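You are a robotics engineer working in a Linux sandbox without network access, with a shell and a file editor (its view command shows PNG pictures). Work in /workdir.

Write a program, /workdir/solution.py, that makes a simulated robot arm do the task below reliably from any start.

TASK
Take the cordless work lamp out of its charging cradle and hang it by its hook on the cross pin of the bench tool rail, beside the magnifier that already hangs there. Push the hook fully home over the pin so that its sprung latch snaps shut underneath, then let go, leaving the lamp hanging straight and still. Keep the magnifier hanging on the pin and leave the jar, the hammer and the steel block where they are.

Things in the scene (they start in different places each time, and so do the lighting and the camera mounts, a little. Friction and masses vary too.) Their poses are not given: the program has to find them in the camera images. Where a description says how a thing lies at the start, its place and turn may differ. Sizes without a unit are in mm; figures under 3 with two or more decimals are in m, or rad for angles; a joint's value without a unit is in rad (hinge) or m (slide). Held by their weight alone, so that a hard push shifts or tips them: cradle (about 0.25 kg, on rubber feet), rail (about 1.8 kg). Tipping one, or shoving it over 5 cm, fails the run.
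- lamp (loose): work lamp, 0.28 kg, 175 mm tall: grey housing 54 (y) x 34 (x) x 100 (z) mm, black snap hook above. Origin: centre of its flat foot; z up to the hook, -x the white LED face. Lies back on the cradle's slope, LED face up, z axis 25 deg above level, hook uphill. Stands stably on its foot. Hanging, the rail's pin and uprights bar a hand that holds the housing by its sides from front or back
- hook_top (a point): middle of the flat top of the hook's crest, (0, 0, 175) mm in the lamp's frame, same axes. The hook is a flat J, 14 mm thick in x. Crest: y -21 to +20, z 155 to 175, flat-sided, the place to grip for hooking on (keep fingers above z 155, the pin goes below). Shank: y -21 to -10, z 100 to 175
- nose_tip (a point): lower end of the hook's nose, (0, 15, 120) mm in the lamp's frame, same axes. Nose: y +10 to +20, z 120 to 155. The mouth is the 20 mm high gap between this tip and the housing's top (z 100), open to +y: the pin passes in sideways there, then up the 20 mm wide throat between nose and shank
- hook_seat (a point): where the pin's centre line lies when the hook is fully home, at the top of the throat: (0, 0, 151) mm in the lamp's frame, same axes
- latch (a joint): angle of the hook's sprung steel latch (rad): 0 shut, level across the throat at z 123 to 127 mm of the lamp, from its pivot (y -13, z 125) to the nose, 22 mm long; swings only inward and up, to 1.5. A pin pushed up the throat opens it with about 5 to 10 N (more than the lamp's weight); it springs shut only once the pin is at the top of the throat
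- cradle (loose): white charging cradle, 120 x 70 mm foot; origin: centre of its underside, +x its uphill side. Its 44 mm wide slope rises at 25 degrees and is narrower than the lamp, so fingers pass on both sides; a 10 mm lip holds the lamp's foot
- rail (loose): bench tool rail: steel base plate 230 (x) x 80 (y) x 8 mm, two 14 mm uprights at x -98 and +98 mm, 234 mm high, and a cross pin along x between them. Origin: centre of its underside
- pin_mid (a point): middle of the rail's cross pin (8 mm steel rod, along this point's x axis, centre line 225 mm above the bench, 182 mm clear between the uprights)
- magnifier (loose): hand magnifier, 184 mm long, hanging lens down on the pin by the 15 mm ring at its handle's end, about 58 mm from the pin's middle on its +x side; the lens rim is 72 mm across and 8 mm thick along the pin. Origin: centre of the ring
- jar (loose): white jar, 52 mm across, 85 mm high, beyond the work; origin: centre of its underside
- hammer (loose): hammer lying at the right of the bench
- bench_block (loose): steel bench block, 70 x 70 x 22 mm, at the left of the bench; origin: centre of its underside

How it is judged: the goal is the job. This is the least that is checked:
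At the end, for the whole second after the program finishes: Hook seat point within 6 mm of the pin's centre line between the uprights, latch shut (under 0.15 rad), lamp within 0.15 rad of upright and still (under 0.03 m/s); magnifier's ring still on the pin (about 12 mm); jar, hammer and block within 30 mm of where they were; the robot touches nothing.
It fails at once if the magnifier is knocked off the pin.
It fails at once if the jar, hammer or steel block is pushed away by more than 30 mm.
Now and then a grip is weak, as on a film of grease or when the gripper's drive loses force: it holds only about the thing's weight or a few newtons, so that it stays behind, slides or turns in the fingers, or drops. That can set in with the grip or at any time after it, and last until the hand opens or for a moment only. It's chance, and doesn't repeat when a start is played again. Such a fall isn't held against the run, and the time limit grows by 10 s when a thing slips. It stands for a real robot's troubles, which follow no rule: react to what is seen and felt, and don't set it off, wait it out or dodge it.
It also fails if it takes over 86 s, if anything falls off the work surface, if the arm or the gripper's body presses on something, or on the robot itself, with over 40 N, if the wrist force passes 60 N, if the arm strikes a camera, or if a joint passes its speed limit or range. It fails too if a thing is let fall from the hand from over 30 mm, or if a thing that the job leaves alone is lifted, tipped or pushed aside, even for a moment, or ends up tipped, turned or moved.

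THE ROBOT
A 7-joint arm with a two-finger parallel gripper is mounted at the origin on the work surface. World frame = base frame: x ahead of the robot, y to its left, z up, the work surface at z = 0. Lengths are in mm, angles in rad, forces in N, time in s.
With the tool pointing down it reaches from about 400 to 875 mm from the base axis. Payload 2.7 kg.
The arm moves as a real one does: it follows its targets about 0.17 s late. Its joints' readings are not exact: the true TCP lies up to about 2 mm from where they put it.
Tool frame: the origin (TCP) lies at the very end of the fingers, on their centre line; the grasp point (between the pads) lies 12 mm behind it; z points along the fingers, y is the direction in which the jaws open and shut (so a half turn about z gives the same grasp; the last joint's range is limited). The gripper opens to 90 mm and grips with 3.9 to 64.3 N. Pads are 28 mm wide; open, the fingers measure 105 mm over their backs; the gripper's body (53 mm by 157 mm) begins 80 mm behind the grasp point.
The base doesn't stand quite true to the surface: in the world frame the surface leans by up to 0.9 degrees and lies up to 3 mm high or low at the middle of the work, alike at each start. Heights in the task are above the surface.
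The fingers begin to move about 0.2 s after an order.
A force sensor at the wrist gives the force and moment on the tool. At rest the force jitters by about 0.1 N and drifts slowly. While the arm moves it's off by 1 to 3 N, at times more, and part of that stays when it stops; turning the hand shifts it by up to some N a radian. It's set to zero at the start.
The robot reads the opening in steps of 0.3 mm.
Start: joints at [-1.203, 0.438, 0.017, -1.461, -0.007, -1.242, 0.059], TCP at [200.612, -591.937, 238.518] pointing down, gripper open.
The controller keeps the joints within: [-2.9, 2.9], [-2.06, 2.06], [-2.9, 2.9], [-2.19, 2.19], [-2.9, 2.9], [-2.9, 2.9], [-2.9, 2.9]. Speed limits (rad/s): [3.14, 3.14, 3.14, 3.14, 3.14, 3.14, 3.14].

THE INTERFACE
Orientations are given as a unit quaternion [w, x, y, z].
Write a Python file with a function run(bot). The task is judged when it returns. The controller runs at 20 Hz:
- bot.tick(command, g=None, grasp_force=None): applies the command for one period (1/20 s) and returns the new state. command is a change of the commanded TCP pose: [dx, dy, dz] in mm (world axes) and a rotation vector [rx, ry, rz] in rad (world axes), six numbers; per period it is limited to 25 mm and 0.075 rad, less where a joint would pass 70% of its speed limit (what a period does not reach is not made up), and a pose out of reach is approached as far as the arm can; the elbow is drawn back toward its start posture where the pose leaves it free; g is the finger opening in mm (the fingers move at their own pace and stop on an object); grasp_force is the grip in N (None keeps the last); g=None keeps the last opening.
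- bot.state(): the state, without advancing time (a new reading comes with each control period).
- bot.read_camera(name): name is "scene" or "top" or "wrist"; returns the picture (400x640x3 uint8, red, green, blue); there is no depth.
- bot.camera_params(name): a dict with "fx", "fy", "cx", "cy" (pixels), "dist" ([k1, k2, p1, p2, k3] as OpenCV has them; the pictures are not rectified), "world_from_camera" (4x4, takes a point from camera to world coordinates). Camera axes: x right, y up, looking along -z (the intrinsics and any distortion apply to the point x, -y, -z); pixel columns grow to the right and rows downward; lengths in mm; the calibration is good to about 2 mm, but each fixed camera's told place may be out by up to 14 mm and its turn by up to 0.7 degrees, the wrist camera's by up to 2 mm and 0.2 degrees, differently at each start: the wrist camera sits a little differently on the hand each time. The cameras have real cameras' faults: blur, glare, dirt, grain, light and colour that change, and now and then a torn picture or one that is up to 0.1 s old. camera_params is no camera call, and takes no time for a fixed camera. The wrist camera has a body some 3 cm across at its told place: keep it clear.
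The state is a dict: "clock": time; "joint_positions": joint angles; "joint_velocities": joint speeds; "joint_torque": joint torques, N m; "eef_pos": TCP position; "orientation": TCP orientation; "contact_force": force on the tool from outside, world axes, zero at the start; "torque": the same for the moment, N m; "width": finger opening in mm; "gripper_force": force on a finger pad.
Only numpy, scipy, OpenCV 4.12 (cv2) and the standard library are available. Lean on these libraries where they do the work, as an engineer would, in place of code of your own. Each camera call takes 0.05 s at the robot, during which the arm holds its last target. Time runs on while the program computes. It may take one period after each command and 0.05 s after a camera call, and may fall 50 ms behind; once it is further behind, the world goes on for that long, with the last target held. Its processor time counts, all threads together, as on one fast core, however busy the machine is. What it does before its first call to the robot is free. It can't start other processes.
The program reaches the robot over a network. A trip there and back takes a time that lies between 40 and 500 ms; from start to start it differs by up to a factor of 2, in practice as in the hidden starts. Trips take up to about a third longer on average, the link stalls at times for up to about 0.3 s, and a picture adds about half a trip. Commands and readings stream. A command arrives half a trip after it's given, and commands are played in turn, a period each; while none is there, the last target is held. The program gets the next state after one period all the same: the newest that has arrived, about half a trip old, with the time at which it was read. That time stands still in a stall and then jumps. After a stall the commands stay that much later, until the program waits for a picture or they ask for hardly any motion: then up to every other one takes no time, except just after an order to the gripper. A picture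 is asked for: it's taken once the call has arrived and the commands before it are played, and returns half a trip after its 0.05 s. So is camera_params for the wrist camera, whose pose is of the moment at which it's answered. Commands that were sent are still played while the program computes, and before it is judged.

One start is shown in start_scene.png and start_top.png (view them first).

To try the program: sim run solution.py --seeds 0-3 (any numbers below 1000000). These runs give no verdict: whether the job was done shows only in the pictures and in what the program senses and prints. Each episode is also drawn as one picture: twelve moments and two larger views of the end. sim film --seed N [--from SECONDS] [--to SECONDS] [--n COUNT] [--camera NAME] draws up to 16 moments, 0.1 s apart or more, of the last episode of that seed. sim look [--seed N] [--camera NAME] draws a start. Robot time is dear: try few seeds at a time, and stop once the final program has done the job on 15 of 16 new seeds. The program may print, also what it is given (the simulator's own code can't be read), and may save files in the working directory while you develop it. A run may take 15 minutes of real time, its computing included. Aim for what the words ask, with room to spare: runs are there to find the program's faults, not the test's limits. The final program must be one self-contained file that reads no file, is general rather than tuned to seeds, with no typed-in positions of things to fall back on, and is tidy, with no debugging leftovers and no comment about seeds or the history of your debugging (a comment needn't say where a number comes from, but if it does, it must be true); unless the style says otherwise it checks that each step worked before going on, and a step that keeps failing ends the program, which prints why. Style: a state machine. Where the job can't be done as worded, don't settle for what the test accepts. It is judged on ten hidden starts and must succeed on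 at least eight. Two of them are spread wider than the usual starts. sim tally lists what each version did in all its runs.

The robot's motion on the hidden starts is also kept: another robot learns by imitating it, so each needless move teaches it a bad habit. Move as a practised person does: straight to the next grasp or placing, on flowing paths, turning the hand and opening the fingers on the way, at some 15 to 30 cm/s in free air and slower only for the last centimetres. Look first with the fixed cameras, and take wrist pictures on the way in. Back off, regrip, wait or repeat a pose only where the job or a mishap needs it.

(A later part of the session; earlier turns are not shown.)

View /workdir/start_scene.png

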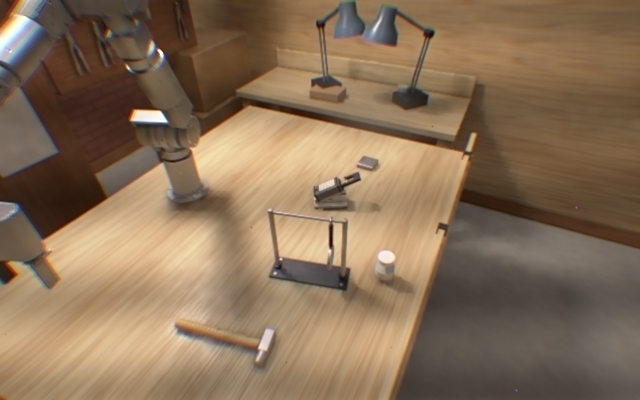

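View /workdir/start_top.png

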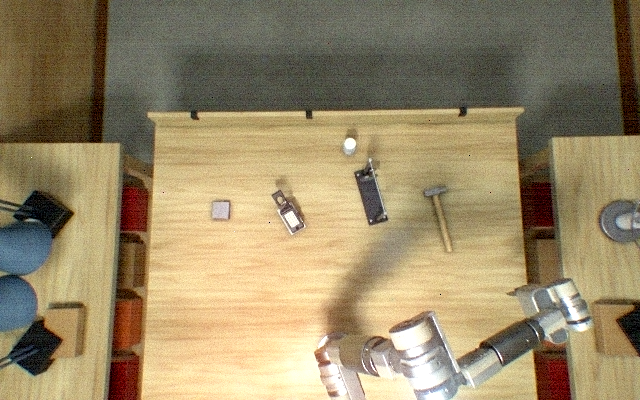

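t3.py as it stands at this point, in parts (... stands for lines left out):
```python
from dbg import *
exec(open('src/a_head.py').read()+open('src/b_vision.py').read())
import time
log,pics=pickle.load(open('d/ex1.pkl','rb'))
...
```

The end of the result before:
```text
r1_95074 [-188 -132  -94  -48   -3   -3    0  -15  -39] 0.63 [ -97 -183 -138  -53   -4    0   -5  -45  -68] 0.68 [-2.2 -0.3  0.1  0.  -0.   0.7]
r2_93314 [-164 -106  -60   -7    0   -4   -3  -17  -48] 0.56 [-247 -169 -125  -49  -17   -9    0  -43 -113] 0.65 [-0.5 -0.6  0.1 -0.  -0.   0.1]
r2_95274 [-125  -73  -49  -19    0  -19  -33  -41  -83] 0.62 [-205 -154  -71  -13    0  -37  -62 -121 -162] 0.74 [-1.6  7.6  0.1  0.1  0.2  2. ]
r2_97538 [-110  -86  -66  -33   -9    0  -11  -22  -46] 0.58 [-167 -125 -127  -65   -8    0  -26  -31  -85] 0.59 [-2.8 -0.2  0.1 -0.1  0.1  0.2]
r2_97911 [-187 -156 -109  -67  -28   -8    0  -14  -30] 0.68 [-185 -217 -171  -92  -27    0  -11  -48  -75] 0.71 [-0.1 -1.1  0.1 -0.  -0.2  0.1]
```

```bash
cd /workdir; python3 - <<'E'
s=open('src/c_motion.py').read()
a=s.index('def strain');b=s.index('def balls')
s=s[:a]+'''def arm_posture(poses):
    """Shoulder-to-wrist span and the joints 1, 5, 6 and 7, roughly, with the elbow kept up."""
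    poses = np.asarray(poses).reshape(-1, 4, 4)
    wrist = poses[:, :3, 3] - WRIST_TO_TCP * poses[:, :3, 2] - SHOULDER_HEIGHT * UP
    span, q1 = np.linalg.norm(wrist, axis=1), heading(wrist.T)
    bend = np.arccos(np.clip((span ** 2 + FOREARM ** 2 - UPPER_ARM ** 2) / (2 * span * FOREARM), -1, 1))
    forearm = Rotation.from_euler("ZY", np.c_[q1, np.arccos(wrist[:, 2] / span) + bend]).as_matrix()
    M = forearm.transpose(0, 2, 1) @ poses[:, :3, :3]
    return (span, q1, np.arctan2(M[:, 1, 2], M[:, 0, 2]), np.arccos(np.clip(M[:, 2, 2], -1, 1)),
            np.arctan2(-M[:, 2, 1], M[:, 2, 0]))


def strain(poses):
    """Cost of nearing the arm's limits; inf beyond them."""
    span, _, q5, q6, q7 = arm_posture(poses)
    slack = np.min([(span - 445) / 50, (915 - span) / 50, (2.0 - np.abs(q5)) / 0.4,
                    (q6 - 0.35) / 0.35, (2.4 - q6) / 0.3, (2.65 - np.abs(q7)) / 0.4], 0)
    return np.where(slack > 0, 1.5 * np.maximum(1 - slack, 0) ** 2, np.inf)


'''+s[b:]
s=s.replace('''def route(''','''def within_joint_rate(path):
    """The same path, slowed where a joint would run so fast that the controller cuts the command."""
    joints = np.array(arm_posture(to_poses(path))[1:])
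    haste = np.clip(np.abs(wrap(np.diff(joints))).max(0) / (JOINT_RATE * PERIOD), 1, 4)
    clock = np.r_[0, np.cumsum(ndimage.uniform_filter1d(ndimage.maximum_filter1d(haste, 5), 5))]
    ticks = np.linspace(0, clock[-1], round(clock[-1]) + 1)
    return np.stack([np.interp(ticks, clock, column) for column in path.T], 1)


def route(''')
s=s.replace("FREE_SPEED, TURN_RATE = 260.0, 1.15","FREE_SPEED, TURN_RATE, JOINT_RATE = 270.0, 1.2, 1.6\nFREE_BLEND = 0.65       # seconds over which a free move starts, turns and stops")
s=s.replace("def trajectory(start, legs, blend=0.45)","def trajectory(start, legs, blend)").replace("(*vias, goal)], 0.3)[::2]","(*vias, goal)], FREE_BLEND)[::2]")
s=s.replace("to_poses(trajectory(self.coords, legs, blend)):","to_poses(within_joint_rate(trajectory(self.coords, legs, blend))):")
s=s.replace("> 0.035:","> 0.021:")
open('src/c_motion.py','w').write(s)

s=open('src/b_vision.py').read()
s=s.replace("scores ** 4 + 1e-9","scores ** 2 + 1e-9")
open('src/b_vision.py','w').write(s)

s=open('src/d_job.py').read()
s=s.replace("[[0, 66, 110.0]","[[0, 70, 110.0]")
s=s.replace('''        yaw = heading(self.rail[:3, 0]) + (np.pi if side > 0 else 0)
        return shift(*apply(self.rail, PIN)) @ turn(z=yaw) @ shift(*-pin_in_lamp)''','''        return self.rail @ shift(*PIN) @ turn(z=np.pi if side > 0 else 0) @ shift(*-pin_in_lamp)''')
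s=s.replace("extra=(), **watch):","extra=()):").replace("return robot.move([*legs, *[(c, FREE_SPEED) for c in (*vias, at(goal))], *arrive], **watch)","robot.move([*legs, *[(c, FREE_SPEED) for c in (*vias, at(goal))], *arrive], FREE_BLEND)")
s=s.replace("shift(z=28) @ robot.target), 140)","shift(z=28) @ robot.target), 100)").replace("shift(z=15) @ robot.target), 140)","shift(z=15) @ robot.target), 100)").replace("shift(z=-40)), 180)","shift(z=-40)), 150)")
a=s.index('    def fit_held_crest');b=s.index('    def fit_on_pin')
s=s[:a]+'''    def fit_held_crest(self, view):
        """The lamp held by its crest; it may have swung a little and slid down between the pads."""
        expected, fits = self.robot.hand @ inverse(self.grasp), []
        for slide in (0, 4, 8, 12):
            poses = [expected @ shift(z=167 - slide) @ turn(x=swing) @ shift(z=-167)
                     for swing in rad(np.linspace(-2.4, 2.4, 7))]
            pose, = leaders(slide_match(view, LAMP, poses, 4, 8, expected[:3, :3].T), 1)
            support, pose = fit_pose(view, LAMP, pose, [1.5, 1.5, 0.5, 0.01, 0.01, 0.01], (2, 2))
            fits.append((support - 0.025 * (slide > 0), pose))
        return max(fits, key=lambda f: f[0])

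'''+s[b:]
s=s.replace("[5, 5, 1.5, 0.02, 0.02, 0.1]","[5, 5, 1, 0.012, 0.012, 0.1]")
s=s.replace('''        self.rail, self.grasp = rail, inverse(self.lamp) @ robot.hand
''','''        self.rail, self.grasp = rail, inverse(self.lamp) @ robot.hand
        if self.pin_in(self.lamp)[1] > BESIDE[1] + 28:      # the pin is at the picture's edge
            return self.carry_to_pin
''')
a=s.index('        # The pin runs up');b=s.index('    def release')
s=s[:a]+'''        # The pin runs up the nose's side of the throat, where the latch is lightest.
        entering, start = bool(legs), self.pin_in(self.lamp)[2]
        legs += [(self.pin_at(SEAT + [0, y, z]), speed) for y, z, speed in ((2.5, -12, 45), (1, -4, 30), (0.5, 5, 13))
                 if z > 0 or SEAT[2] + z > start]
        firm = robot.move(legs, 0.25, stopped, 40) or robot.wait(0.5, stopped)
        robot.ease_off()
        depth, push = np.array(felt).T
        latch = push[(depth > 112) & (depth < 142)].max(initial=0)
        snapped = latch > 3 and push[depth > 138].min(initial=np.inf) < 2.5
        self.say(f"latch {latch:.1f} N, {'snap' if snapped else 'no snap'} felt, "
                 f"{'stop' if firm else 'no stop'} at {depth[-1]:.1f} mm")
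        self.lamp = robot.hand @ inverse(self.grasp)
        self.latched = snapped and firm and depth[-1] > SEAT[2] - 5
        if entering and (latch < 2.5 or depth[-1] < 122):
            self.say("the pin has missed the throat")
            way_out = [(self.pin_at(MOUTH), 25), (self.pin_at(MOUTH + [0, 34, 0]), 60)]
            if robot.move(way_out, 0.25, lambda: robot.force[2] < resting - 5, 40):
                raise Mishap("the hook is caught on the pin")
            return self.carry_to_pin
        return self.release

'''+s[b:]
open('src/d_job.py','w').write(s)
s=open('src/b_vision.py').read()
s=s.replace("sigma, start=None, spans","sigma, spans").replace("pose = guess if start is None else start","pose = guess")
open('src/b_vision.py','w').write(s)
E
cat > drop.sh <<'E'
# usage: drop.sh tag seed state delay duration [gap]
cat > src/y_hook.py <<F

def make_hook(job):
    st={}
    def hook(r,g,f):
        t=job.robot.state['clock']
        if r.name=='$3' and 't0' not in st: st['t0']=t;st['w']=job.robot.state['width']
        if 't0' in st and $4<=t-st['t0']<$4+$5 and g==0: return st['w']+${6:-3},f
        return g,f
    return hook
F
sh mk.sh $1 src/y_hook.py; sim run dev.py --seeds $2-$2
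E
sh drop.sh a 6 stand_lamp 0.4 0.5; sh drop.sh b 7 stand_lamp 1.2 0.5;  sh drop.sh c 8 carry_to_pin 1.0 0.5
```

```text
seed 6: ran (30.53 s, 1.18 s of it while the program computed)
  peaks (forces smoothed over 0.04 s; joint_speed as a share of its limit): {'wrist_N': 36.17, 'joint_speed': 0.45}
  printed:
      0.0 s  survey
      0.3 s  approach_cradle
      3.6 s  take_housing
      5.6 s  stand_lamp
      7.0 s  the lamp slipped out of the fingers
      7.0 s  recover
      7.8 s  find_lamp
     10.1 s  take_housing
     13.2 s  stand_lamp
     18.1 s  take_crest
     22.6 s  carry_to_pin
     24.4 s  push_home
     27.3 s  latch 8.5 N, snap felt, stop at 149.8 mm
     27.3 s  release
     29.1 s  the lamp hangs 1.4 mm from its seat and leans 0.03 rad
    saved a_96697
seed 6 drawn, picture: /workdir/pics/film_20_6.png
1 run
seed 7: ran (31.03 s, 3.17 s of it while the program computed)
  peaks (forces smoothed over 0.04 s; joint_speed as a share of its limit): {'wrist_N': 9.08, 'joint_speed': 0.41}
  printed:
      0.0 s  survey
      0.4 s  approach_cradle
      4.8 s  take_housing
      6.9 s  stand_lamp
      9.0 s  the lamp slipped out of the fingers
      9.0 s  recover
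      9.9 s  find_lamp
     12.4 s  take_housing
     15.8 s  stand_lamp
     18.6 s  the lamp has turned in the fingers
     18.6 s  stand_lamp
     23.3 s  take_crest
     26.4 s  find_lamp
     28.1 s  take_housing
     28.1 s  giving up: the hand cannot get at the lamp where it lies
    saved b_93636
seed 7 drawn, picture: /workdir/pics/film_21_7.png
1 run
seed 8: ran (22.72 s, 2.11 s of it while the program computed)
  peaks (forces smoothed over 0.04 s; joint_speed as a share of its limit): {'wrist_N': 22.13, 'joint_speed': 0.45}
  printed:
      0.0 s  survey
      0.4 s  approach_cradle
      3.6 s  take_housing
      5.8 s  stand_lamp
     10.4 s  take_crest
     15.1 s  carry_to_pin
     17.6 s  the lamp and the rail are not both seen clearly
     17.6 s  recover
     18.6 s  find_lamp
     20.2 s  take_housing
     20.2 s  giving up: the hand cannot get at the lamp where it lies
    saved c_96717
seed 8 drawn, picture: /workdir/pics/film_22_8.png
1 run
```

```bash
cd /workdir; sed -i "s/for d in R\['views'\]\[2:\]:/for d in [d for d in R['views'][3:] if d['last_row']<390]:/; s/ref=d\[k\] if/ref=d[k] if/; s/\[:700,240:1040\]/[:700,140:1140]/; s/fx=.66,fy=.66/fx=.5,fy=.5/; s/tile(I,3)/tile(I,4)/" show.py; python3 show.py a_96697 b_93636 c_96717
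```

View /workdir/a.png

View /workdir/pics/film_21_7.png

View /workdir/pics/film_22_8.png

```text
a_96697 find_lamp lamp [0.76 0.76 0.76 0.76 0.76 0.76 0.76 0.76 0.76 0.76 0.76 0.76] [ 434.3 -263.4   34.5   12.6   64.3    2.6] vs expected [  18.  -106.2  -75.2   19.7   21.4   -2.6]
a_96697 stand_lamp lamp [0.62 0.69 0.55] [613.1  49.5  33.9 -37.1  -1.9   0.8] vs expected [ 2.1  0.9  2.1 -0.3 -1.8  0.7]
a_96697 take_crest lamp [0.56 0.59 0.65] [612.5  51.2   1.6 -36.4   0.1   0.3] vs expected [-2.7  0.9  0.   0.8  0.1  0.3]
a_96697 carry_to_pin lamp [0.67 0.61 0.55 0.52] [543.6 170.  116.3  -6.4  -0.2   0.6] vs expected [-0.4  0.4  0.  -0.  -0.1  0.6]
a_96697 carry_to_pin rail [0.79 0.79 0.79] [559.7 239.4   1.7  -6.6  -0.1   0.5] vs expected [ 7.8  1.7  1.7  0.  -0.1  0.5]
a_96697 release lamp [0.72 0.75 0.61 0.62] [561.7 239.8  75.7  -6.1  -0.2   1.5] vs expected [ 0.5  1.5 -1.1  0.5  0.   0.8]
b_93636 find_lamp lamp [0.78 0.78 0.78 0.78 0.78 0.78 0.78 0.78 0.78 0.52 0.78 0.56] [432.9  -2.3  18.9 -53.6 -88.9 138.9] vs expected [ -20.6 -131.9  -67.7 -132.4  -79.2  -43.2]
b_93636 stand_lamp lamp [0.43 0.49 0.5  0.57 0.57 0.54 0.59 0.63 0.71 0.61 0.64 0.71] [ 613.2 -172.8   61.6   75.4   48.9    1.4] vs expected [-53.5  -0.2  27.6   2.4  48.6   1.7]
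b_93636 stand_lamp lamp [0.69 0.61 0.71] [ 628.6 -118.6   32.8  133.5   -0.1   -0. ] vs expected [ 0.1  0.7  1.4  0.  -0.2  0.1]
b_93636 take_crest lamp [0.26 0.19 0.24] [ 618.4 -129.6   -4.   135.1   -0.3   -0.1] vs expected [-0.6 14.1 -0.   1.5 -0.3 -0.1]
b_93636 take_crest lamp [0.26 0.25 0.25] [ 617.3 -129.3   -4.   135.2   -0.3   -0.1] vs expected [ 0.4 14.7 -0.   1.6 -0.3 -0.1]
b_93636 find_lamp lamp [0.67 0.67 0.67 0.59 0.58 0.57 0.66 0.66 0.66 0.66 0.57 0.56] [ 632.7 -236.2   16.5   38.   -88.9  -25. ] vs expected [-87.7  77.1  20.5 -95.5 -88.9 -25. ]
c_96717 stand_lamp lamp [0.76 0.49 0.75] [594.1   0.6  32.2 -36.4   0.4   0. ] vs expected [-2.9  1.4  0.4  0.3  0.5 -0.1]
c_96717 take_crest lamp [0.77 0.64 0.77] [591.3  -2.6  -0.4 -36.7   0.    0.6] vs expected [-1.1 -2.4  0.1 -0.1  0.   0.6]
c_96717 carry_to_pin lamp [0.27 0.24 0.32 0.31] [526.2 109.7 108.6  -6.4  -0.1  -1.5] vs expected [-1.9 -8.2 -7.9  0.  -0.  -1.6]
c_96717 carry_to_pin rail [0.78 0.77 0.78] [529.8 200.7   0.9  -5.1  -0.1   0.5] vs expected [-8.5 13.4  0.9  1.6 -0.1  0.5]
c_96717 carry_to_pin lamp [0.3  0.3  0.31 0.33] [531.8 107.2 105.7  -6.6  -0.2  -2.3] vs expected [  3.6  -9.  -11.9   0.   -0.   -2.4]
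c_96717 carry_to_pin rail [0.81 0.81 0.81] [529.3 202.8   1.2  -5.   -0.1   0.5] vs expected [-9.2 15.5  1.2  1.7 -0.1  0.5]
c_96717 find_lamp lamp [0.55 0.55 0.5  0.5  0.4  0.53 0.51 0.51 0.51 0.37 0.39 0.36] [464.5  93.   16.5  59.4 -86.2 -89.9] vs expected [ -61.9  -31.1 -100.8   64.3  -86.   -88.1]
```

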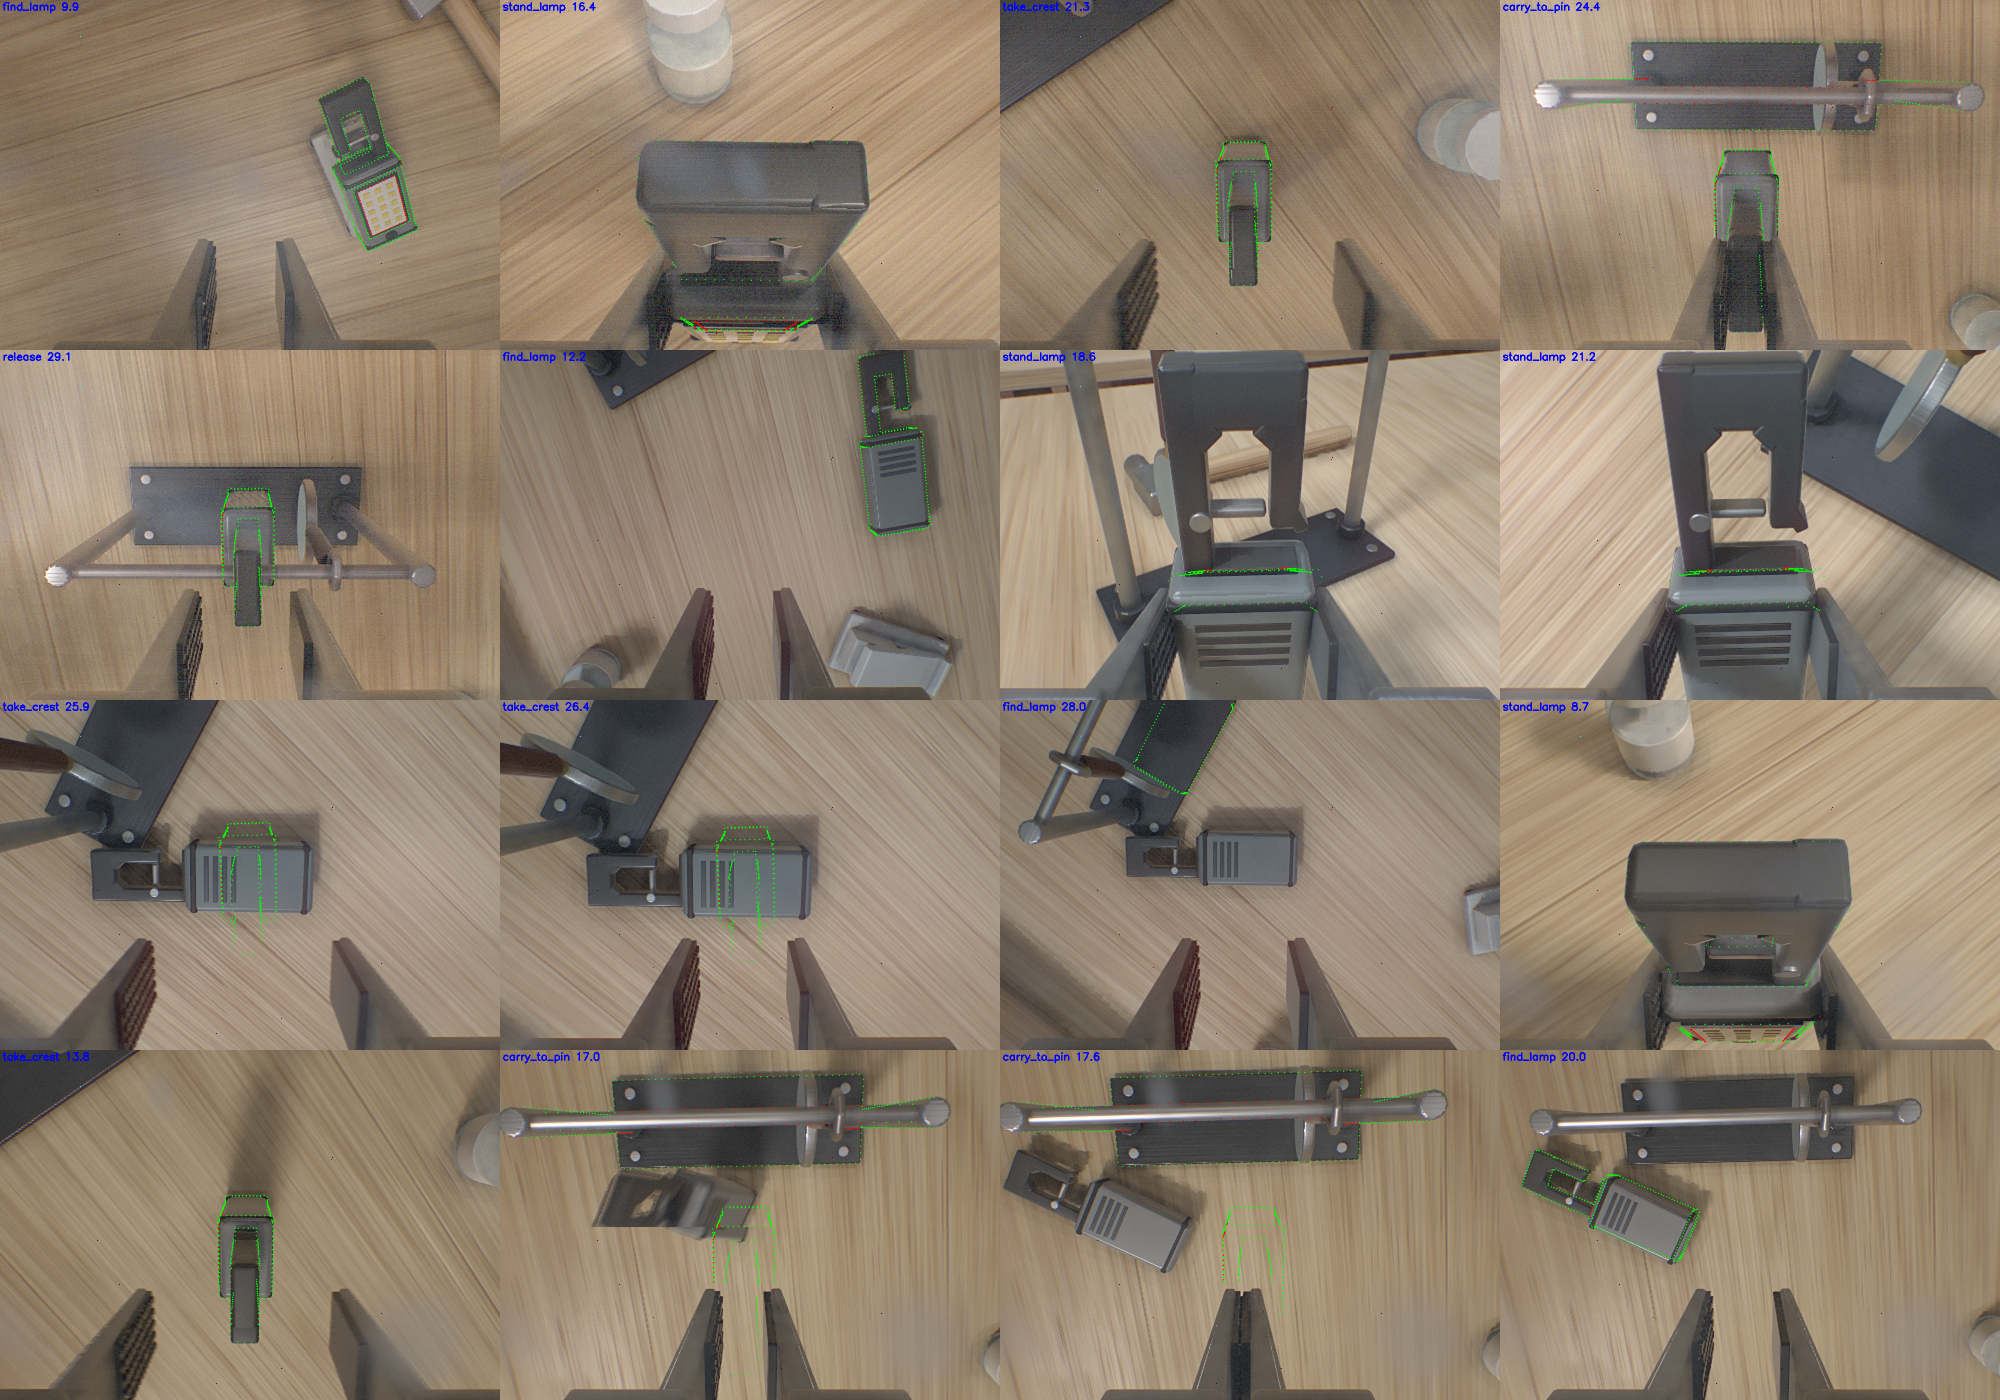

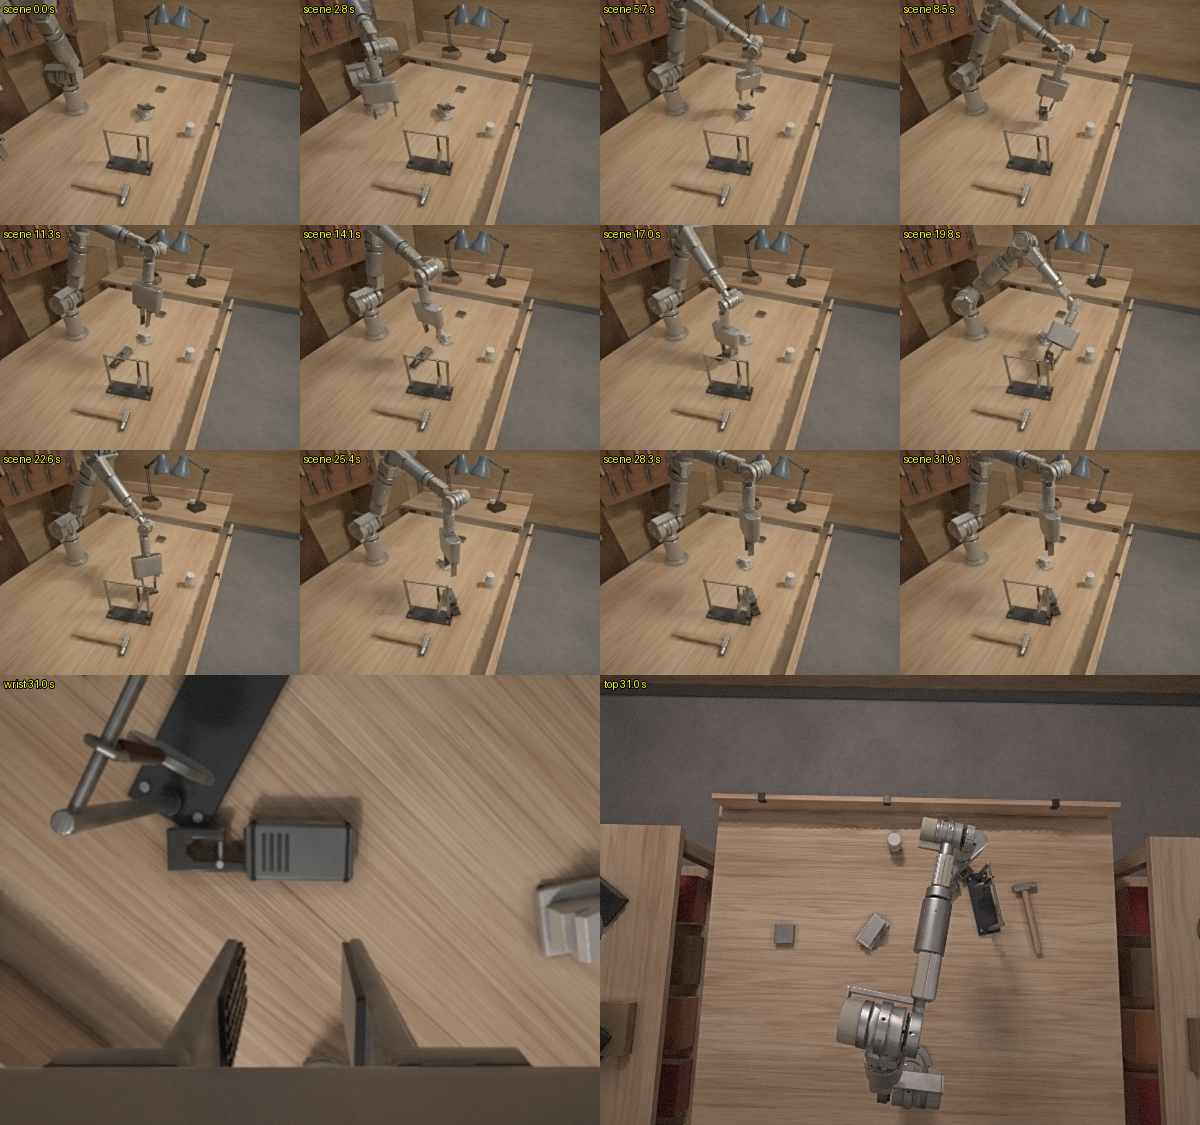

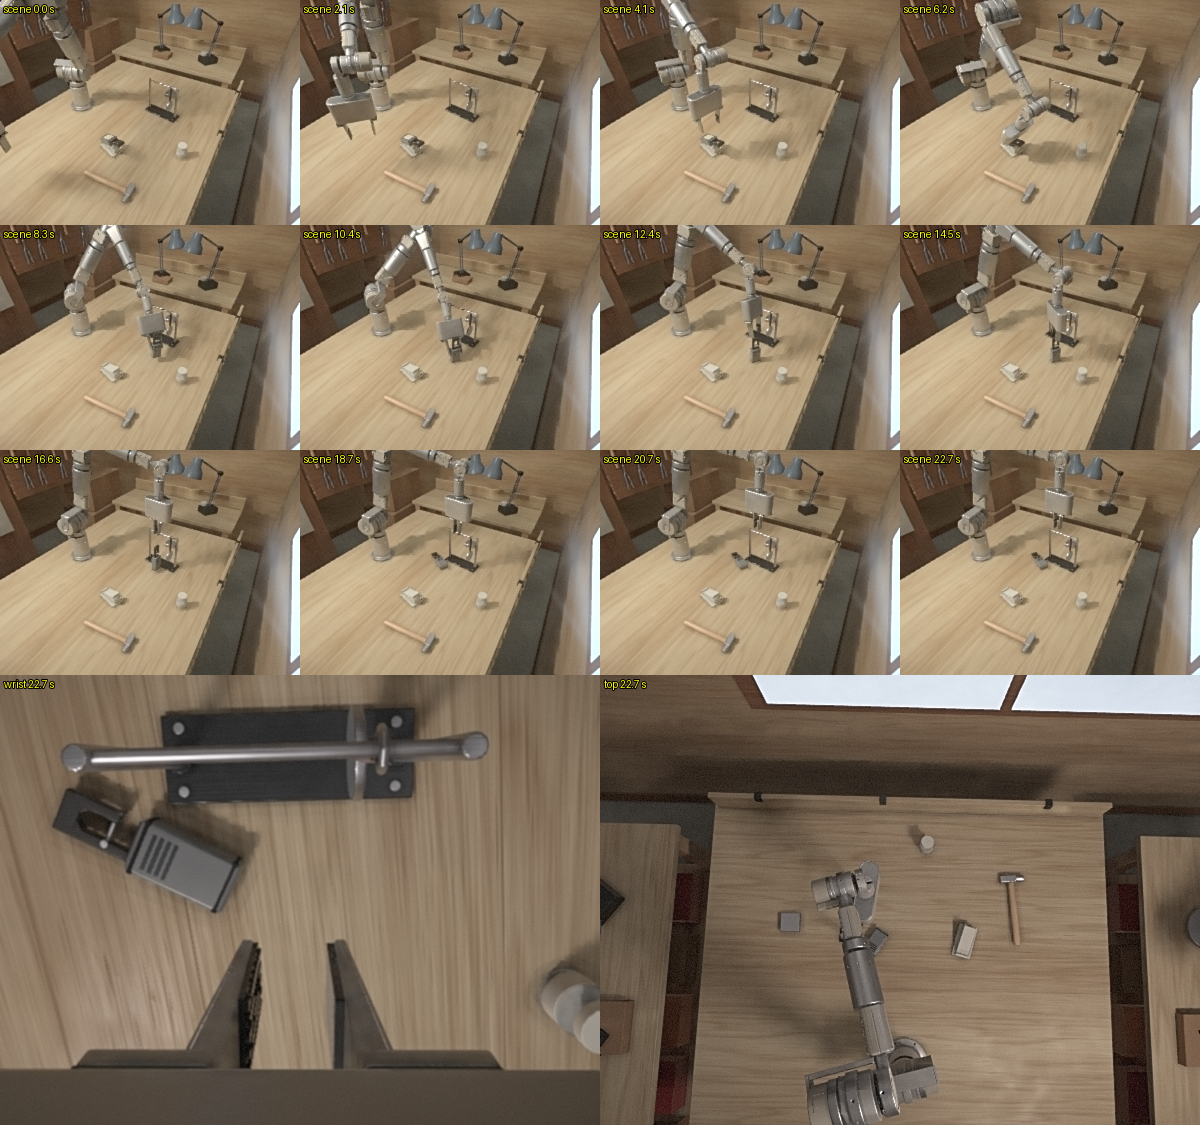

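```bash
cd /workdir; python3 - <<'E'
from show import *
L=load('a_96697')['log'];F=np.array([l[0]['contact_force'] for l in L]);d=np.linalg.norm(F[6:]-F[:-6],axis=1)
print([(round(L[i+6][0]['clock'],1),L[i+6][4],round(d[i])) for i in range(0,len(d),2) if d[i]>11])
s=open('src/b_vision.py').read()
s=s.replace('polarity length"','polarity length missing"')
s=s.replace("return Outline(*(a[seen] for a in (points, pixels, normals, polarity, length)))","missing = 20 + view.doubt * np.minimum(length[~seen], 10).sum()\n        return Outline(*(a[seen] for a in (points, pixels, normals, polarity, length)), missing)")
s=s.replace("(outline.length.sum() + 20)","(outline.length.sum() + outline.missing)")
s=s.replace("        self.blockers = [] ","        self.doubt = 0.0        # how much an edge that is out of sight counts as one not found\n        self.blockers = [] ")
s=s.replace("""        tolerance = max(1.2, 0.5 / view.mm_per_pixel(outline.points).min())
        found = np.minimum(merit[rows, k] / 0.25, 1) * np.exp(-0.5 * (error / tolerance) ** 2)
        support = np.average(found, weights=outline.weight)""".replace('outline.weight','outline.length'),"""        tolerance = max(1.2, 0.5 / view.mm_per_pixel(outline.points).min())
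        found = np.minimum(merit[rows, k] / 0.25, 1) * np.exp(-0.5 * (error / tolerance) ** 2)
        support = found @ outline.length / (outline.length.sum() + outline.missing)""")
open('src/b_vision.py','w').write(s)

s=open('src/c_motion.py').read()
s=s.replace("        self.held_width = None\n        self.lens","        self.held_width = None\n        self.trail = deque([self.hand], 12)     # the hand's last poses\n        self.lens")
s=s.replace("        self.target = pose\n","        self.target = pose\n        self.trail.append(self.hand)\n")
s=s.replace('''            if self.held_width is not None and self.state["width"] < self.held_width - 6:
                raise Mishap("the lamp slipped out of the fingers")
''','''            self.check_grip()
''')
s=s.replace('''    def wait(self''','''    def check_grip(self):
        if self.held_width is not None and self.state["width"] < self.held_width - 6:
            raise Mishap("the lamp slipped out of the fingers")

    def wait(self''')
s=s.replace('''        self.state = self.bot.state()
        if effort''','''        self.state = self.bot.state()
        self.check_grip()
        if effort''')
open('src/c_motion.py','w').write(s)

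s=open('src/d_job.py').read()
a=s.index('Grasp = namedtuple');b=s.index('# The fingertips stay')
s=s[:a]+'''Grasp = namedtuple("Grasp", "pose width")           # the tool's pose in the lamp's frame


def housing_grasps(slants, heights):
    """Grasps across the housing, the hand slanted by so many degrees from the hook's direction."""
    return [Grasp(turn(z=side * np.pi / 2) @ shift(z=height) @ turn(y=-rad(slant)) @ DOWN
                  @ shift(z=depth) @ turn(z=flip), (54.0, 35.0)[side % 2])
            for side, slant, height, depth, flip
            in itertools.product(range(4), slants, heights, (12, 4), (0, np.pi))]


STANDING_GRASPS = housing_grasps((35, 45, 55, 65, 75), (70,))
MOVING_GRASPS = housing_grasps(range(30, 151, 15), (25, 50, 80))
'''+s[b:]
a=s.index('    def choose_spot');b=s.index('    # ---- looking')
s=s[:a]+'''    def best_spot(self, grasp, start, rest, distances, onward):
        """The best (cost, pose) for putting down the held lamp in a resting pose beside the rail.

        `onward(spots, sides)` gives the cost of going on from each.
        """
        grid = np.array(list(itertools.product(range(-160, 81, 30), np.r_[distances, -np.array(distances)],
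                                               rad(np.arange(-180, 180, 30)))))
        places = apply(self.rail, np.c_[grid[:, :2], np.zeros(len(grid))])
        spots = np.tile(np.eye(4), (len(grid), 1, 1))
        spots[:, :3, :3] = Rotation.from_rotvec((grid[:, 2:] + heading(self.rail[:3, 0])) * UP).as_matrix()
        spots[:, :2, 3] = places[:, :2]
        spots = spots @ shift(*-apply(rest, LAMP.centre)[:2]) @ rest
        hands = spots @ grasp.pose
        cells = [(places[:, 0] - WORK_X[0]) / 10, (places[:, 1] - WORK_Y[0]) / 10]
        costs = (effort(start, to_coords(hands)) + strain(hands) + onward(spots, grid[:, 1])
                 + 4 * (grid[:, 1] * self.side_of(self.lamp) < 0)
                 + 4 * ndimage.map_coordinates(self.clutter, cells, order=1, cval=1.0))
        best = np.argsort(costs)[:120]
        body = np.vstack([hand_balls(grasp.width + 26), lamp_balls(grasp.pose)])
        costs = costs[best] + crowding(clearance(hands[best], body, self.obstacles()), 45)
        return costs.min(), spots[best[costs.argmin()]]

    def standing_spot(self, grasp, start):
        """Where to stand the lamp so that it is quickly taken by the crest and hung."""
        def onward(spots, sides):
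            crests, costs = self.crest_costs(spots, sides)
            return (effort(to_coords(spots @ grasp.pose), crests) + costs).min(0)

        return self.best_spot(grasp, start, np.eye(4), (125, 150, 180, 220), onward)

    def lying_spot(self, grasp, start):
        """Where to lay the lamp so that it can be taken from the hook's end and stood up."""
        rest = max(LYING, key=lambda pose: pose[2, :3] @ self.lamp[2, :3])
        regrip = min(housing_grasps((55,), (70,)), key=lambda g: (rest @ g.pose)[2, 2]).pose

        def onward(spots, _):
            hands = spots @ regrip
            room = clearance(hands, hand_balls(74)[::3], self.obstacles())
            return np.minimum(strain(hands), strain(hands @ turn(z=np.pi))) + crowding(room, 50)

        return self.best_spot(grasp, start, rest, (150, 190, 230), onward)

    def choose_housing_grasp(self, grasps, find_spot):
        """The grasp that makes for the least work from here on, or None if none can be taken."""
        options = []
        for grasp in grasps:
            hand = self.lamp @ grasp.pose
            if hand[2, 2] > -0.25 or abs(hand[2, 1]) > 0.6:
                continue
            body = hand_balls(grasp.width + 20)
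            headroom = (apply(hand, body[:, :3])[:, 2] - body[:, 3]).min()
            to_rail, to_cradle = (clearance([hand, hand @ shift(z=-45)], body, [thing]).min()
                                  for thing in self.obstacles())
            to_hook = clearance(grasp.pose, body, [(np.eye(4), LAMP_BOXES)])[0]
            shallow = np.linalg.norm(apply(grasp.pose, [0, 0, -12])[:2]) / 20
            cost = (effort(self.robot.coords, at(hand)) + strain(hand)[0] + shallow + crowding(to_rail, 20)
                    + min(crowding(to_cradle, 8), 6) + crowding(headroom, 5) + crowding(to_hook, 4))
            if np.isfinite(cost):
                options.append((cost, grasp))
        options = [(cost + find_spot(grasp, at(self.lamp @ grasp.pose))[0], grasp)
                   for cost, grasp in sorted(options, key=lambda o: o[0])[:8]]
        cost, grasp = min(options, key=lambda o: o[0], default=(np.inf, None))
        return grasp if np.isfinite(cost) else None

'''+s[b:]
a=s.index('    def fit_held_housing');b=s.index('    def fit_held_crest')
s=s[:a]+'''    def fit_held_housing(self, view):
        """The lamp held by its housing; it may have swung about the jaws' axis and slid down."""
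        hand = self.robot.hand
        expected, axes, sigma = hand @ inverse(self.grasp), hand[:3, [2, 0, 1]].T, [3, 3, 3, 0.03, 0.03, 0.03]
        support, lamp = locate(view, ROUGH_LAMP, LAMP, expected, 7, rad([-2, 0, 2]), sigma, axes)
        if support > GOOD_FIT + 0.08:
            return support, lamp
        # Its weight swings the hook toward the hand, until it meets the gripper's body.
        pad, slant = hand @ shift(z=-12), np.arctan2(self.grasp[2, 0], -self.grasp[2, 2])
        swings = np.sign(slant) * np.arange(-rad(12), abs(slant) - rad(16), rad(4))
        poses = [pad @ turn(y=swing) @ inverse(pad) @ expected @ shift(z=-slide)
                 for swing in swings for slide in range(0, 31, 6)]
        fits = [locate(view, ROUGH_LAMP, LAMP, pose, 4, [0.0], sigma, axes)
                for pose in leaders(slide_match(view, ROUGH_LAMP, poses, 6, 4, axes), 4)]
        return max((support, lamp), *[(s - 0.06, pose) for s, pose in fits], key=lambda f: f[0])

'''+s[b:]
a=s.index('    def approach_cradle');b=s.index('    def stand_lamp')
s=s[:a]+'''    def approach_lamp(self):
        """Come over the lamp, the hand already turned to it, and see exactly how it lies."""
        grasp = self.choose_housing_grasp(STANDING_GRASPS, self.standing_spot)
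        yaw = at(self.lamp @ grasp.pose)[3] if grasp else self.robot.coords[3]
        x, y, z = apply(self.lamp, LAMP.centre)
        self.travel(on_bench(x, y, yaw, z + 115) @ DOWN, extra=[(self.lamp, LAMP_BOXES)])
        lamp = self.look(lambda view: locate(view, ROUGH_LAMP, LAMP, self.lamp, 40, rad([-15, -7, 0, 7, 15]),
                                             [10, 10, 4, 0.05, 0.05, 0.1]))
        if lamp is None:
            return self.find_lamp
        if self.grasp is None:
            self.cradle = lamp @ inverse(IN_CRADLE)
        self.lamp = lamp
        return self.take_housing

    def take_housing(self):
        """Grip the lamp by its housing: so that it can be stood up if possible, else to move it."""
        robot = self.robot
        grasp, then = self.choose_housing_grasp(STANDING_GRASPS, self.standing_spot), self.stand_lamp
        if grasp is None:
            grasp, then = self.choose_housing_grasp(MOVING_GRASPS, self.lying_spot), self.move_lamp_clear
        if grasp is None:
            raise GiveUp("the hand cannot get at the lamp where it lies")
        hand = self.lamp @ grasp.pose
        robot.opening = grasp.width + 20
        self.travel(hand @ shift(z=-45), [(at(hand @ shift(z=-12)), 160), (at(hand), 70)],
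                    robot.opening, 8, [(self.lamp, LAMP_BOXES)])
        if not robot.grip(grasp.width, 22):
            raise Mishap("the fingers missed the housing")
        self.grasp = centred(inverse(self.lamp) @ robot.hand, grasp.pose)
        self.depart = [(at(shift(z=28) @ robot.target), 100)]
        return then

    def move_lamp_clear(self):
        """Lay a lamp that has fallen awkwardly where the hand has room."""
        robot = self.robot
        width = robot.held_width
        cost, spot = self.lying_spot(Grasp(self.grasp, width), robot.coords)
        if not np.isfinite(cost):
            raise Mishap("there is nowhere to lay the lamp as it is held")
        self.travel(shift(z=28) @ spot @ self.grasp, opening=width, wanted=15)
        self.put_down(spot, width + 20)
        return self.approach_lamp

    def put_down(self, spot, opening):
        """Lower the held lamp until the bench bears it, and let go."""
        robot = self.robot
        hand = spot @ self.grasp
        robot.lower([(at(shift(z=5) @ hand), 70), (at(shift(z=-7) @ hand), 15)])
        self.lamp = shift(z=np.clip(robot.hand[2, 3] - hand[2, 3], -4, 4)) @ spot
        robot.let_go(opening)
        self.depart = [(at(robot.target @ shift(z=-40)), 150)]

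'''+s[b:]
s=s.replace("return self.approach_cradle","return self.approach_lamp").replace("self.choose_spot(","self.standing_spot(")
a=s.index("        hand = on_bench(*lamp[:2, 3], heading(lamp[:3, 0])) @ self.grasp");b=s.index("        return self.take_crest\n\n    def take_crest")
s=s[:a]+"        self.put_down(on_bench(*lamp[:2, 3], heading(lamp[:3, 0])), width + 26)\n"+s[b:]
s=s.replace("""            self.lamp = robot.hand @ inverse(self.grasp)
        robot.held_width = None""","""            self.lamp = robot.trail[0] @ inverse(self.grasp)
        robot.held_width = None""")
s=s.replace('''    def fit_rail(self, view):
        view.blockers.append((self.lamp, *LAMP_BOXES))
''','''    def fit_rail(self, view):
''').replace('''        fit = locate(view, ROUGH_RAIL, RAIL, guess, 36, rad([-6, -3, 0, 3, 6]), [10, 10, 3, 0.01, 0.01, 0.1])
        view.blockers.pop()
        return fit
''','''        return locate(view, ROUGH_RAIL, RAIL, guess, 36, rad([-6, -3, 0, 3, 6]), [10, 10, 3, 0.01, 0.01, 0.1])
''').replace('''            seen, rail = self.fit_rail(view)
''','''            view.blockers.append((self.lamp, *LAMP_BOXES))
            seen, rail = self.fit_rail(view)
''')
a=s.index("        wrist = robot.wrist_view()");b=s.index("    def check_facing")
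s=s[:a]+'''        wrist = robot.wrist_view()
        wrist.doubt = 0.4
        support, rail = self.fit_rail(wrist)
        if support > GOOD_FIT + 0.1:
            self.rail = rail
        if self.side and np.linalg.norm((last - apply(self.rail, PIN))[:2]) < 60:
            support, lamp = self.fit_on_pin(wrist)
            if support > GOOD_FIT and self.is_hooked(lamp):
                self.lamp = lamp
                return self.judge_hanging()
        support, self.lamp = self.fit_fallen(wrist, robot.fixed_view("scene"), last)
        if support < GOOD_FIT - 0.05:
            return self.find_lamp
        return self.resume() if self.face_lamp(wrist) else self.check_facing

'''+s[b:]
s=s.replace('''    def face_lamp(''','''    def fit_fallen(self, wrist, scene, near):
        """The lamp in any resting pose. If the wrist camera does not confirm it, the best guess."""
        for view in (wrist, scene):
            view.doubt = 0.4
            view.blockers.append((self.rail, *BARE_RAIL_BOXES))
        clutter = clutter_map([wrist, scene], 25)
        places = sorted(likely_places(clutter, 20, 8), key=lambda p: np.linalg.norm(p - near[:2]))
        found = search([wrist, scene], ROUGH_LAMP, places[:5], [np.eye(4), IN_CRADLE, *LYING],
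                       rad(np.arange(-180, 180, 15)))
        fits = [locate(wrist, ROUGH_LAMP, LAMP, pose, 16, [0.0], [10, 10, 2, 0.02, 0.02, 0.02 * 5]) for _, pose in found[:4]]
        fits += [(s - 0.04, pose) for s, pose in
                 (fit_pose(wrist, LAMP, pose, [10, 10, 8, 0.2, 0.2, 0.2], (9, 7, 5, 4, 3, 2, 2)) for _, pose in fits)]
        support, lamp = max(fits, key=lambda f: f[0])
        return support, lamp if support > GOOD_FIT - 0.05 else found[0][1]

    def face_lamp(''').replace("0.02 * 5","0.1")
open('src/d_job.py','w').write(s)
E
sed -i 's/Counter, namedtuple/Counter, deque, namedtuple/' src/a_head.py; sh mk.sh x
cat > t9.py <<'E'
from show import *
from solution import *
import time
class RB: pass
def job(d,R):
    j=Job.__new__(Job);j.robot=RB();j.robot.hand=d['hand'];j.grasp=d['grasp'];j.rail=d['rail'];j.lamp=d['lamp'];j.cradle=R['cradle'];return j
if __name__=='__main__':
  I=[]
  for t in sys.argv[1:]:
    R=load(t);V=R['views'];g0=None
    for i,d in enumerate(V):
        if d['last_row']>390: continue
        j=job(d,R);v=mkview(d);v.blockers=v.blockers[:1];t0=time.process_time()
        if d['name']=='stand_lamp':
            if t=='b_93636' and g0 is not None: j.grasp=g0
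            g0=d['grasp'];e=d['hand']@inverse(j.grasp)
            s,T=j.fit_held_housing(v);print(t,'held',round(s,2),desc(inverse(e)@T),round(time.process_time()-t0,2),end=' | ')
            I.append(draw(v,[(LAMP,T)],None,1)[:350,70:570])
            for sw,sl in((10,0),(0,15),(8,22)):
                j.grasp=g0@shift(z=-12)@turn(y=rad(sw))@shift(z=12);j.grasp=shift(z=-sl)@j.grasp
                s,T2=j.fit_held_housing(v);print(round(s,2),round(angle_between(T,T2),2),np.linalg.norm((T-T2)[:3,3]).round(),end='; ')
            print()
        if d['name']=='find_lamp' and i+1<len(V) and V[i+1]['last_row']>390:
            v.doubt=.4;s,rail=j.fit_rail(v)
            if s>.6:j.rail=rail
            s2,T=j.fit_fallen(v,mkview(V[i+1]),apply(d['lamp'],LAMP.centre));print(t,'fallen rail',round(s,2),round(s2,2),desc(T),shows_leds(v,T),round(time.process_time()-t0,2))
            I.append(draw(v,[(LAMP,T)],(500,350),1.5))
  cv2.imwrite('a.png',tile(I,4))
E
python3 t9.py a_96697 b_93636 c_96717 r1_96306 r2_93314 r2_95274 r2_97538 r2_97911
```

View /workdir/a.png

```text
[(17.5, 'stand_lamp', 19), (17.6, 'stand_lamp', 34), (17.7, 'stand_lamp', 37), (17.8, 'stand_lamp', 15), (17.9, 'stand_lamp', 12), (18.0, 'stand_lamp', 34), (18.1, 'take_crest', 32), (18.2, 'take_crest', 20), (27.3, 'push_home', 16), (27.4, 'release', 12), (27.7, 'release', 17), (27.8, 'release', 14), (27.9, 'release', 15)]
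a_96697 fallen rail 0.17 0.74 [ 434.7 -263.6   35.5   10.7   64.3    0.7] True 1.07
a_96697 held 0.63 [ 2.1  0.8  3.3 -0.3 -2.   0.5] 0.07 | 0.57 0.19 30.0; 0.7 0.03 11.0; 0.65 0.05 7.0; 
b_93636 fallen rail 0.23 0.75 [432.7  -2.4  18.2 -74.  -89.9 159.4] False 2.91
b_93636 held 0.57 [-73.6   0.3   7.3   1.9  47.3   1.4] 0.37 | 0.63 0.02 29.0; 0.62 0.03 40.0; 0.62 0.05 44.0; 
b_93636 held 0.51 [-61.8  -0.1   9.    2.   44.5   1.3] 0.36 | 0.71 0.04 16.0; 0.7 0.06 30.0; 0.57 0.03 20.0; 
b_93636 fallen rail 0.56 0.61 [ 596.   -82.2   15.2 -145.   -81.1  -82.8] False 2.72
c_96717 held 0.74 [-3.   1.4  0.4  0.4  0.5 -0.1] 0.06 | 0.57 0.03 6.0; 0.61 0.08 16.0; 0.7 0.0 0.0; 
c_96717 fallen rail 0.78 0.54 [ 465.3   93.9   18.   125.   -89.9 -154.9] False 2.25
r1_96306 held 0.63 [ 6.3  0.4  1.8  0.8 -2.8  0. ] 0.06 | 0.57 0.0 0.0; 0.57 0.0 0.0; 0.57 0.0 0.0; 
r1_96306 held 0.65 [ 6.2  0.2  1.9  1.1 -2.8 -0. ] 0.06 | 0.59 0.0 0.0; 0.59 0.0 0.0; 0.59 0.0 0.0; 
r2_93314 held 0.68 [-3.9  0.6  1.  -0.1  0.4  0. ] 0.06 | 0.54 0.17 21.0; 0.68 0.07 14.0; 0.62 0.0 0.0; 
r2_95274 held 0.66 [-2.5  0.7  0.1  0.3  0.1  0.1] 0.06 | 0.58 0.14 13.0; 0.64 0.07 16.0; 0.64 0.01 1.0; 
r2_97538 held 0.68 [ 6.  -0.2 -0.9 -0.2 -2.3 -0.3] 0.06 | 0.64 0.01 1.0; 0.62 0.0 0.0; 0.62 0.0 0.0; 
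r2_97911 held 0.62 [ 3.2 -0.3  0.5 -0.1 -2.1 -0.1] 0.06 | 0.65 0.07 11.0; 0.71 0.04 26.0; 0.56 0.19 9.0;
```

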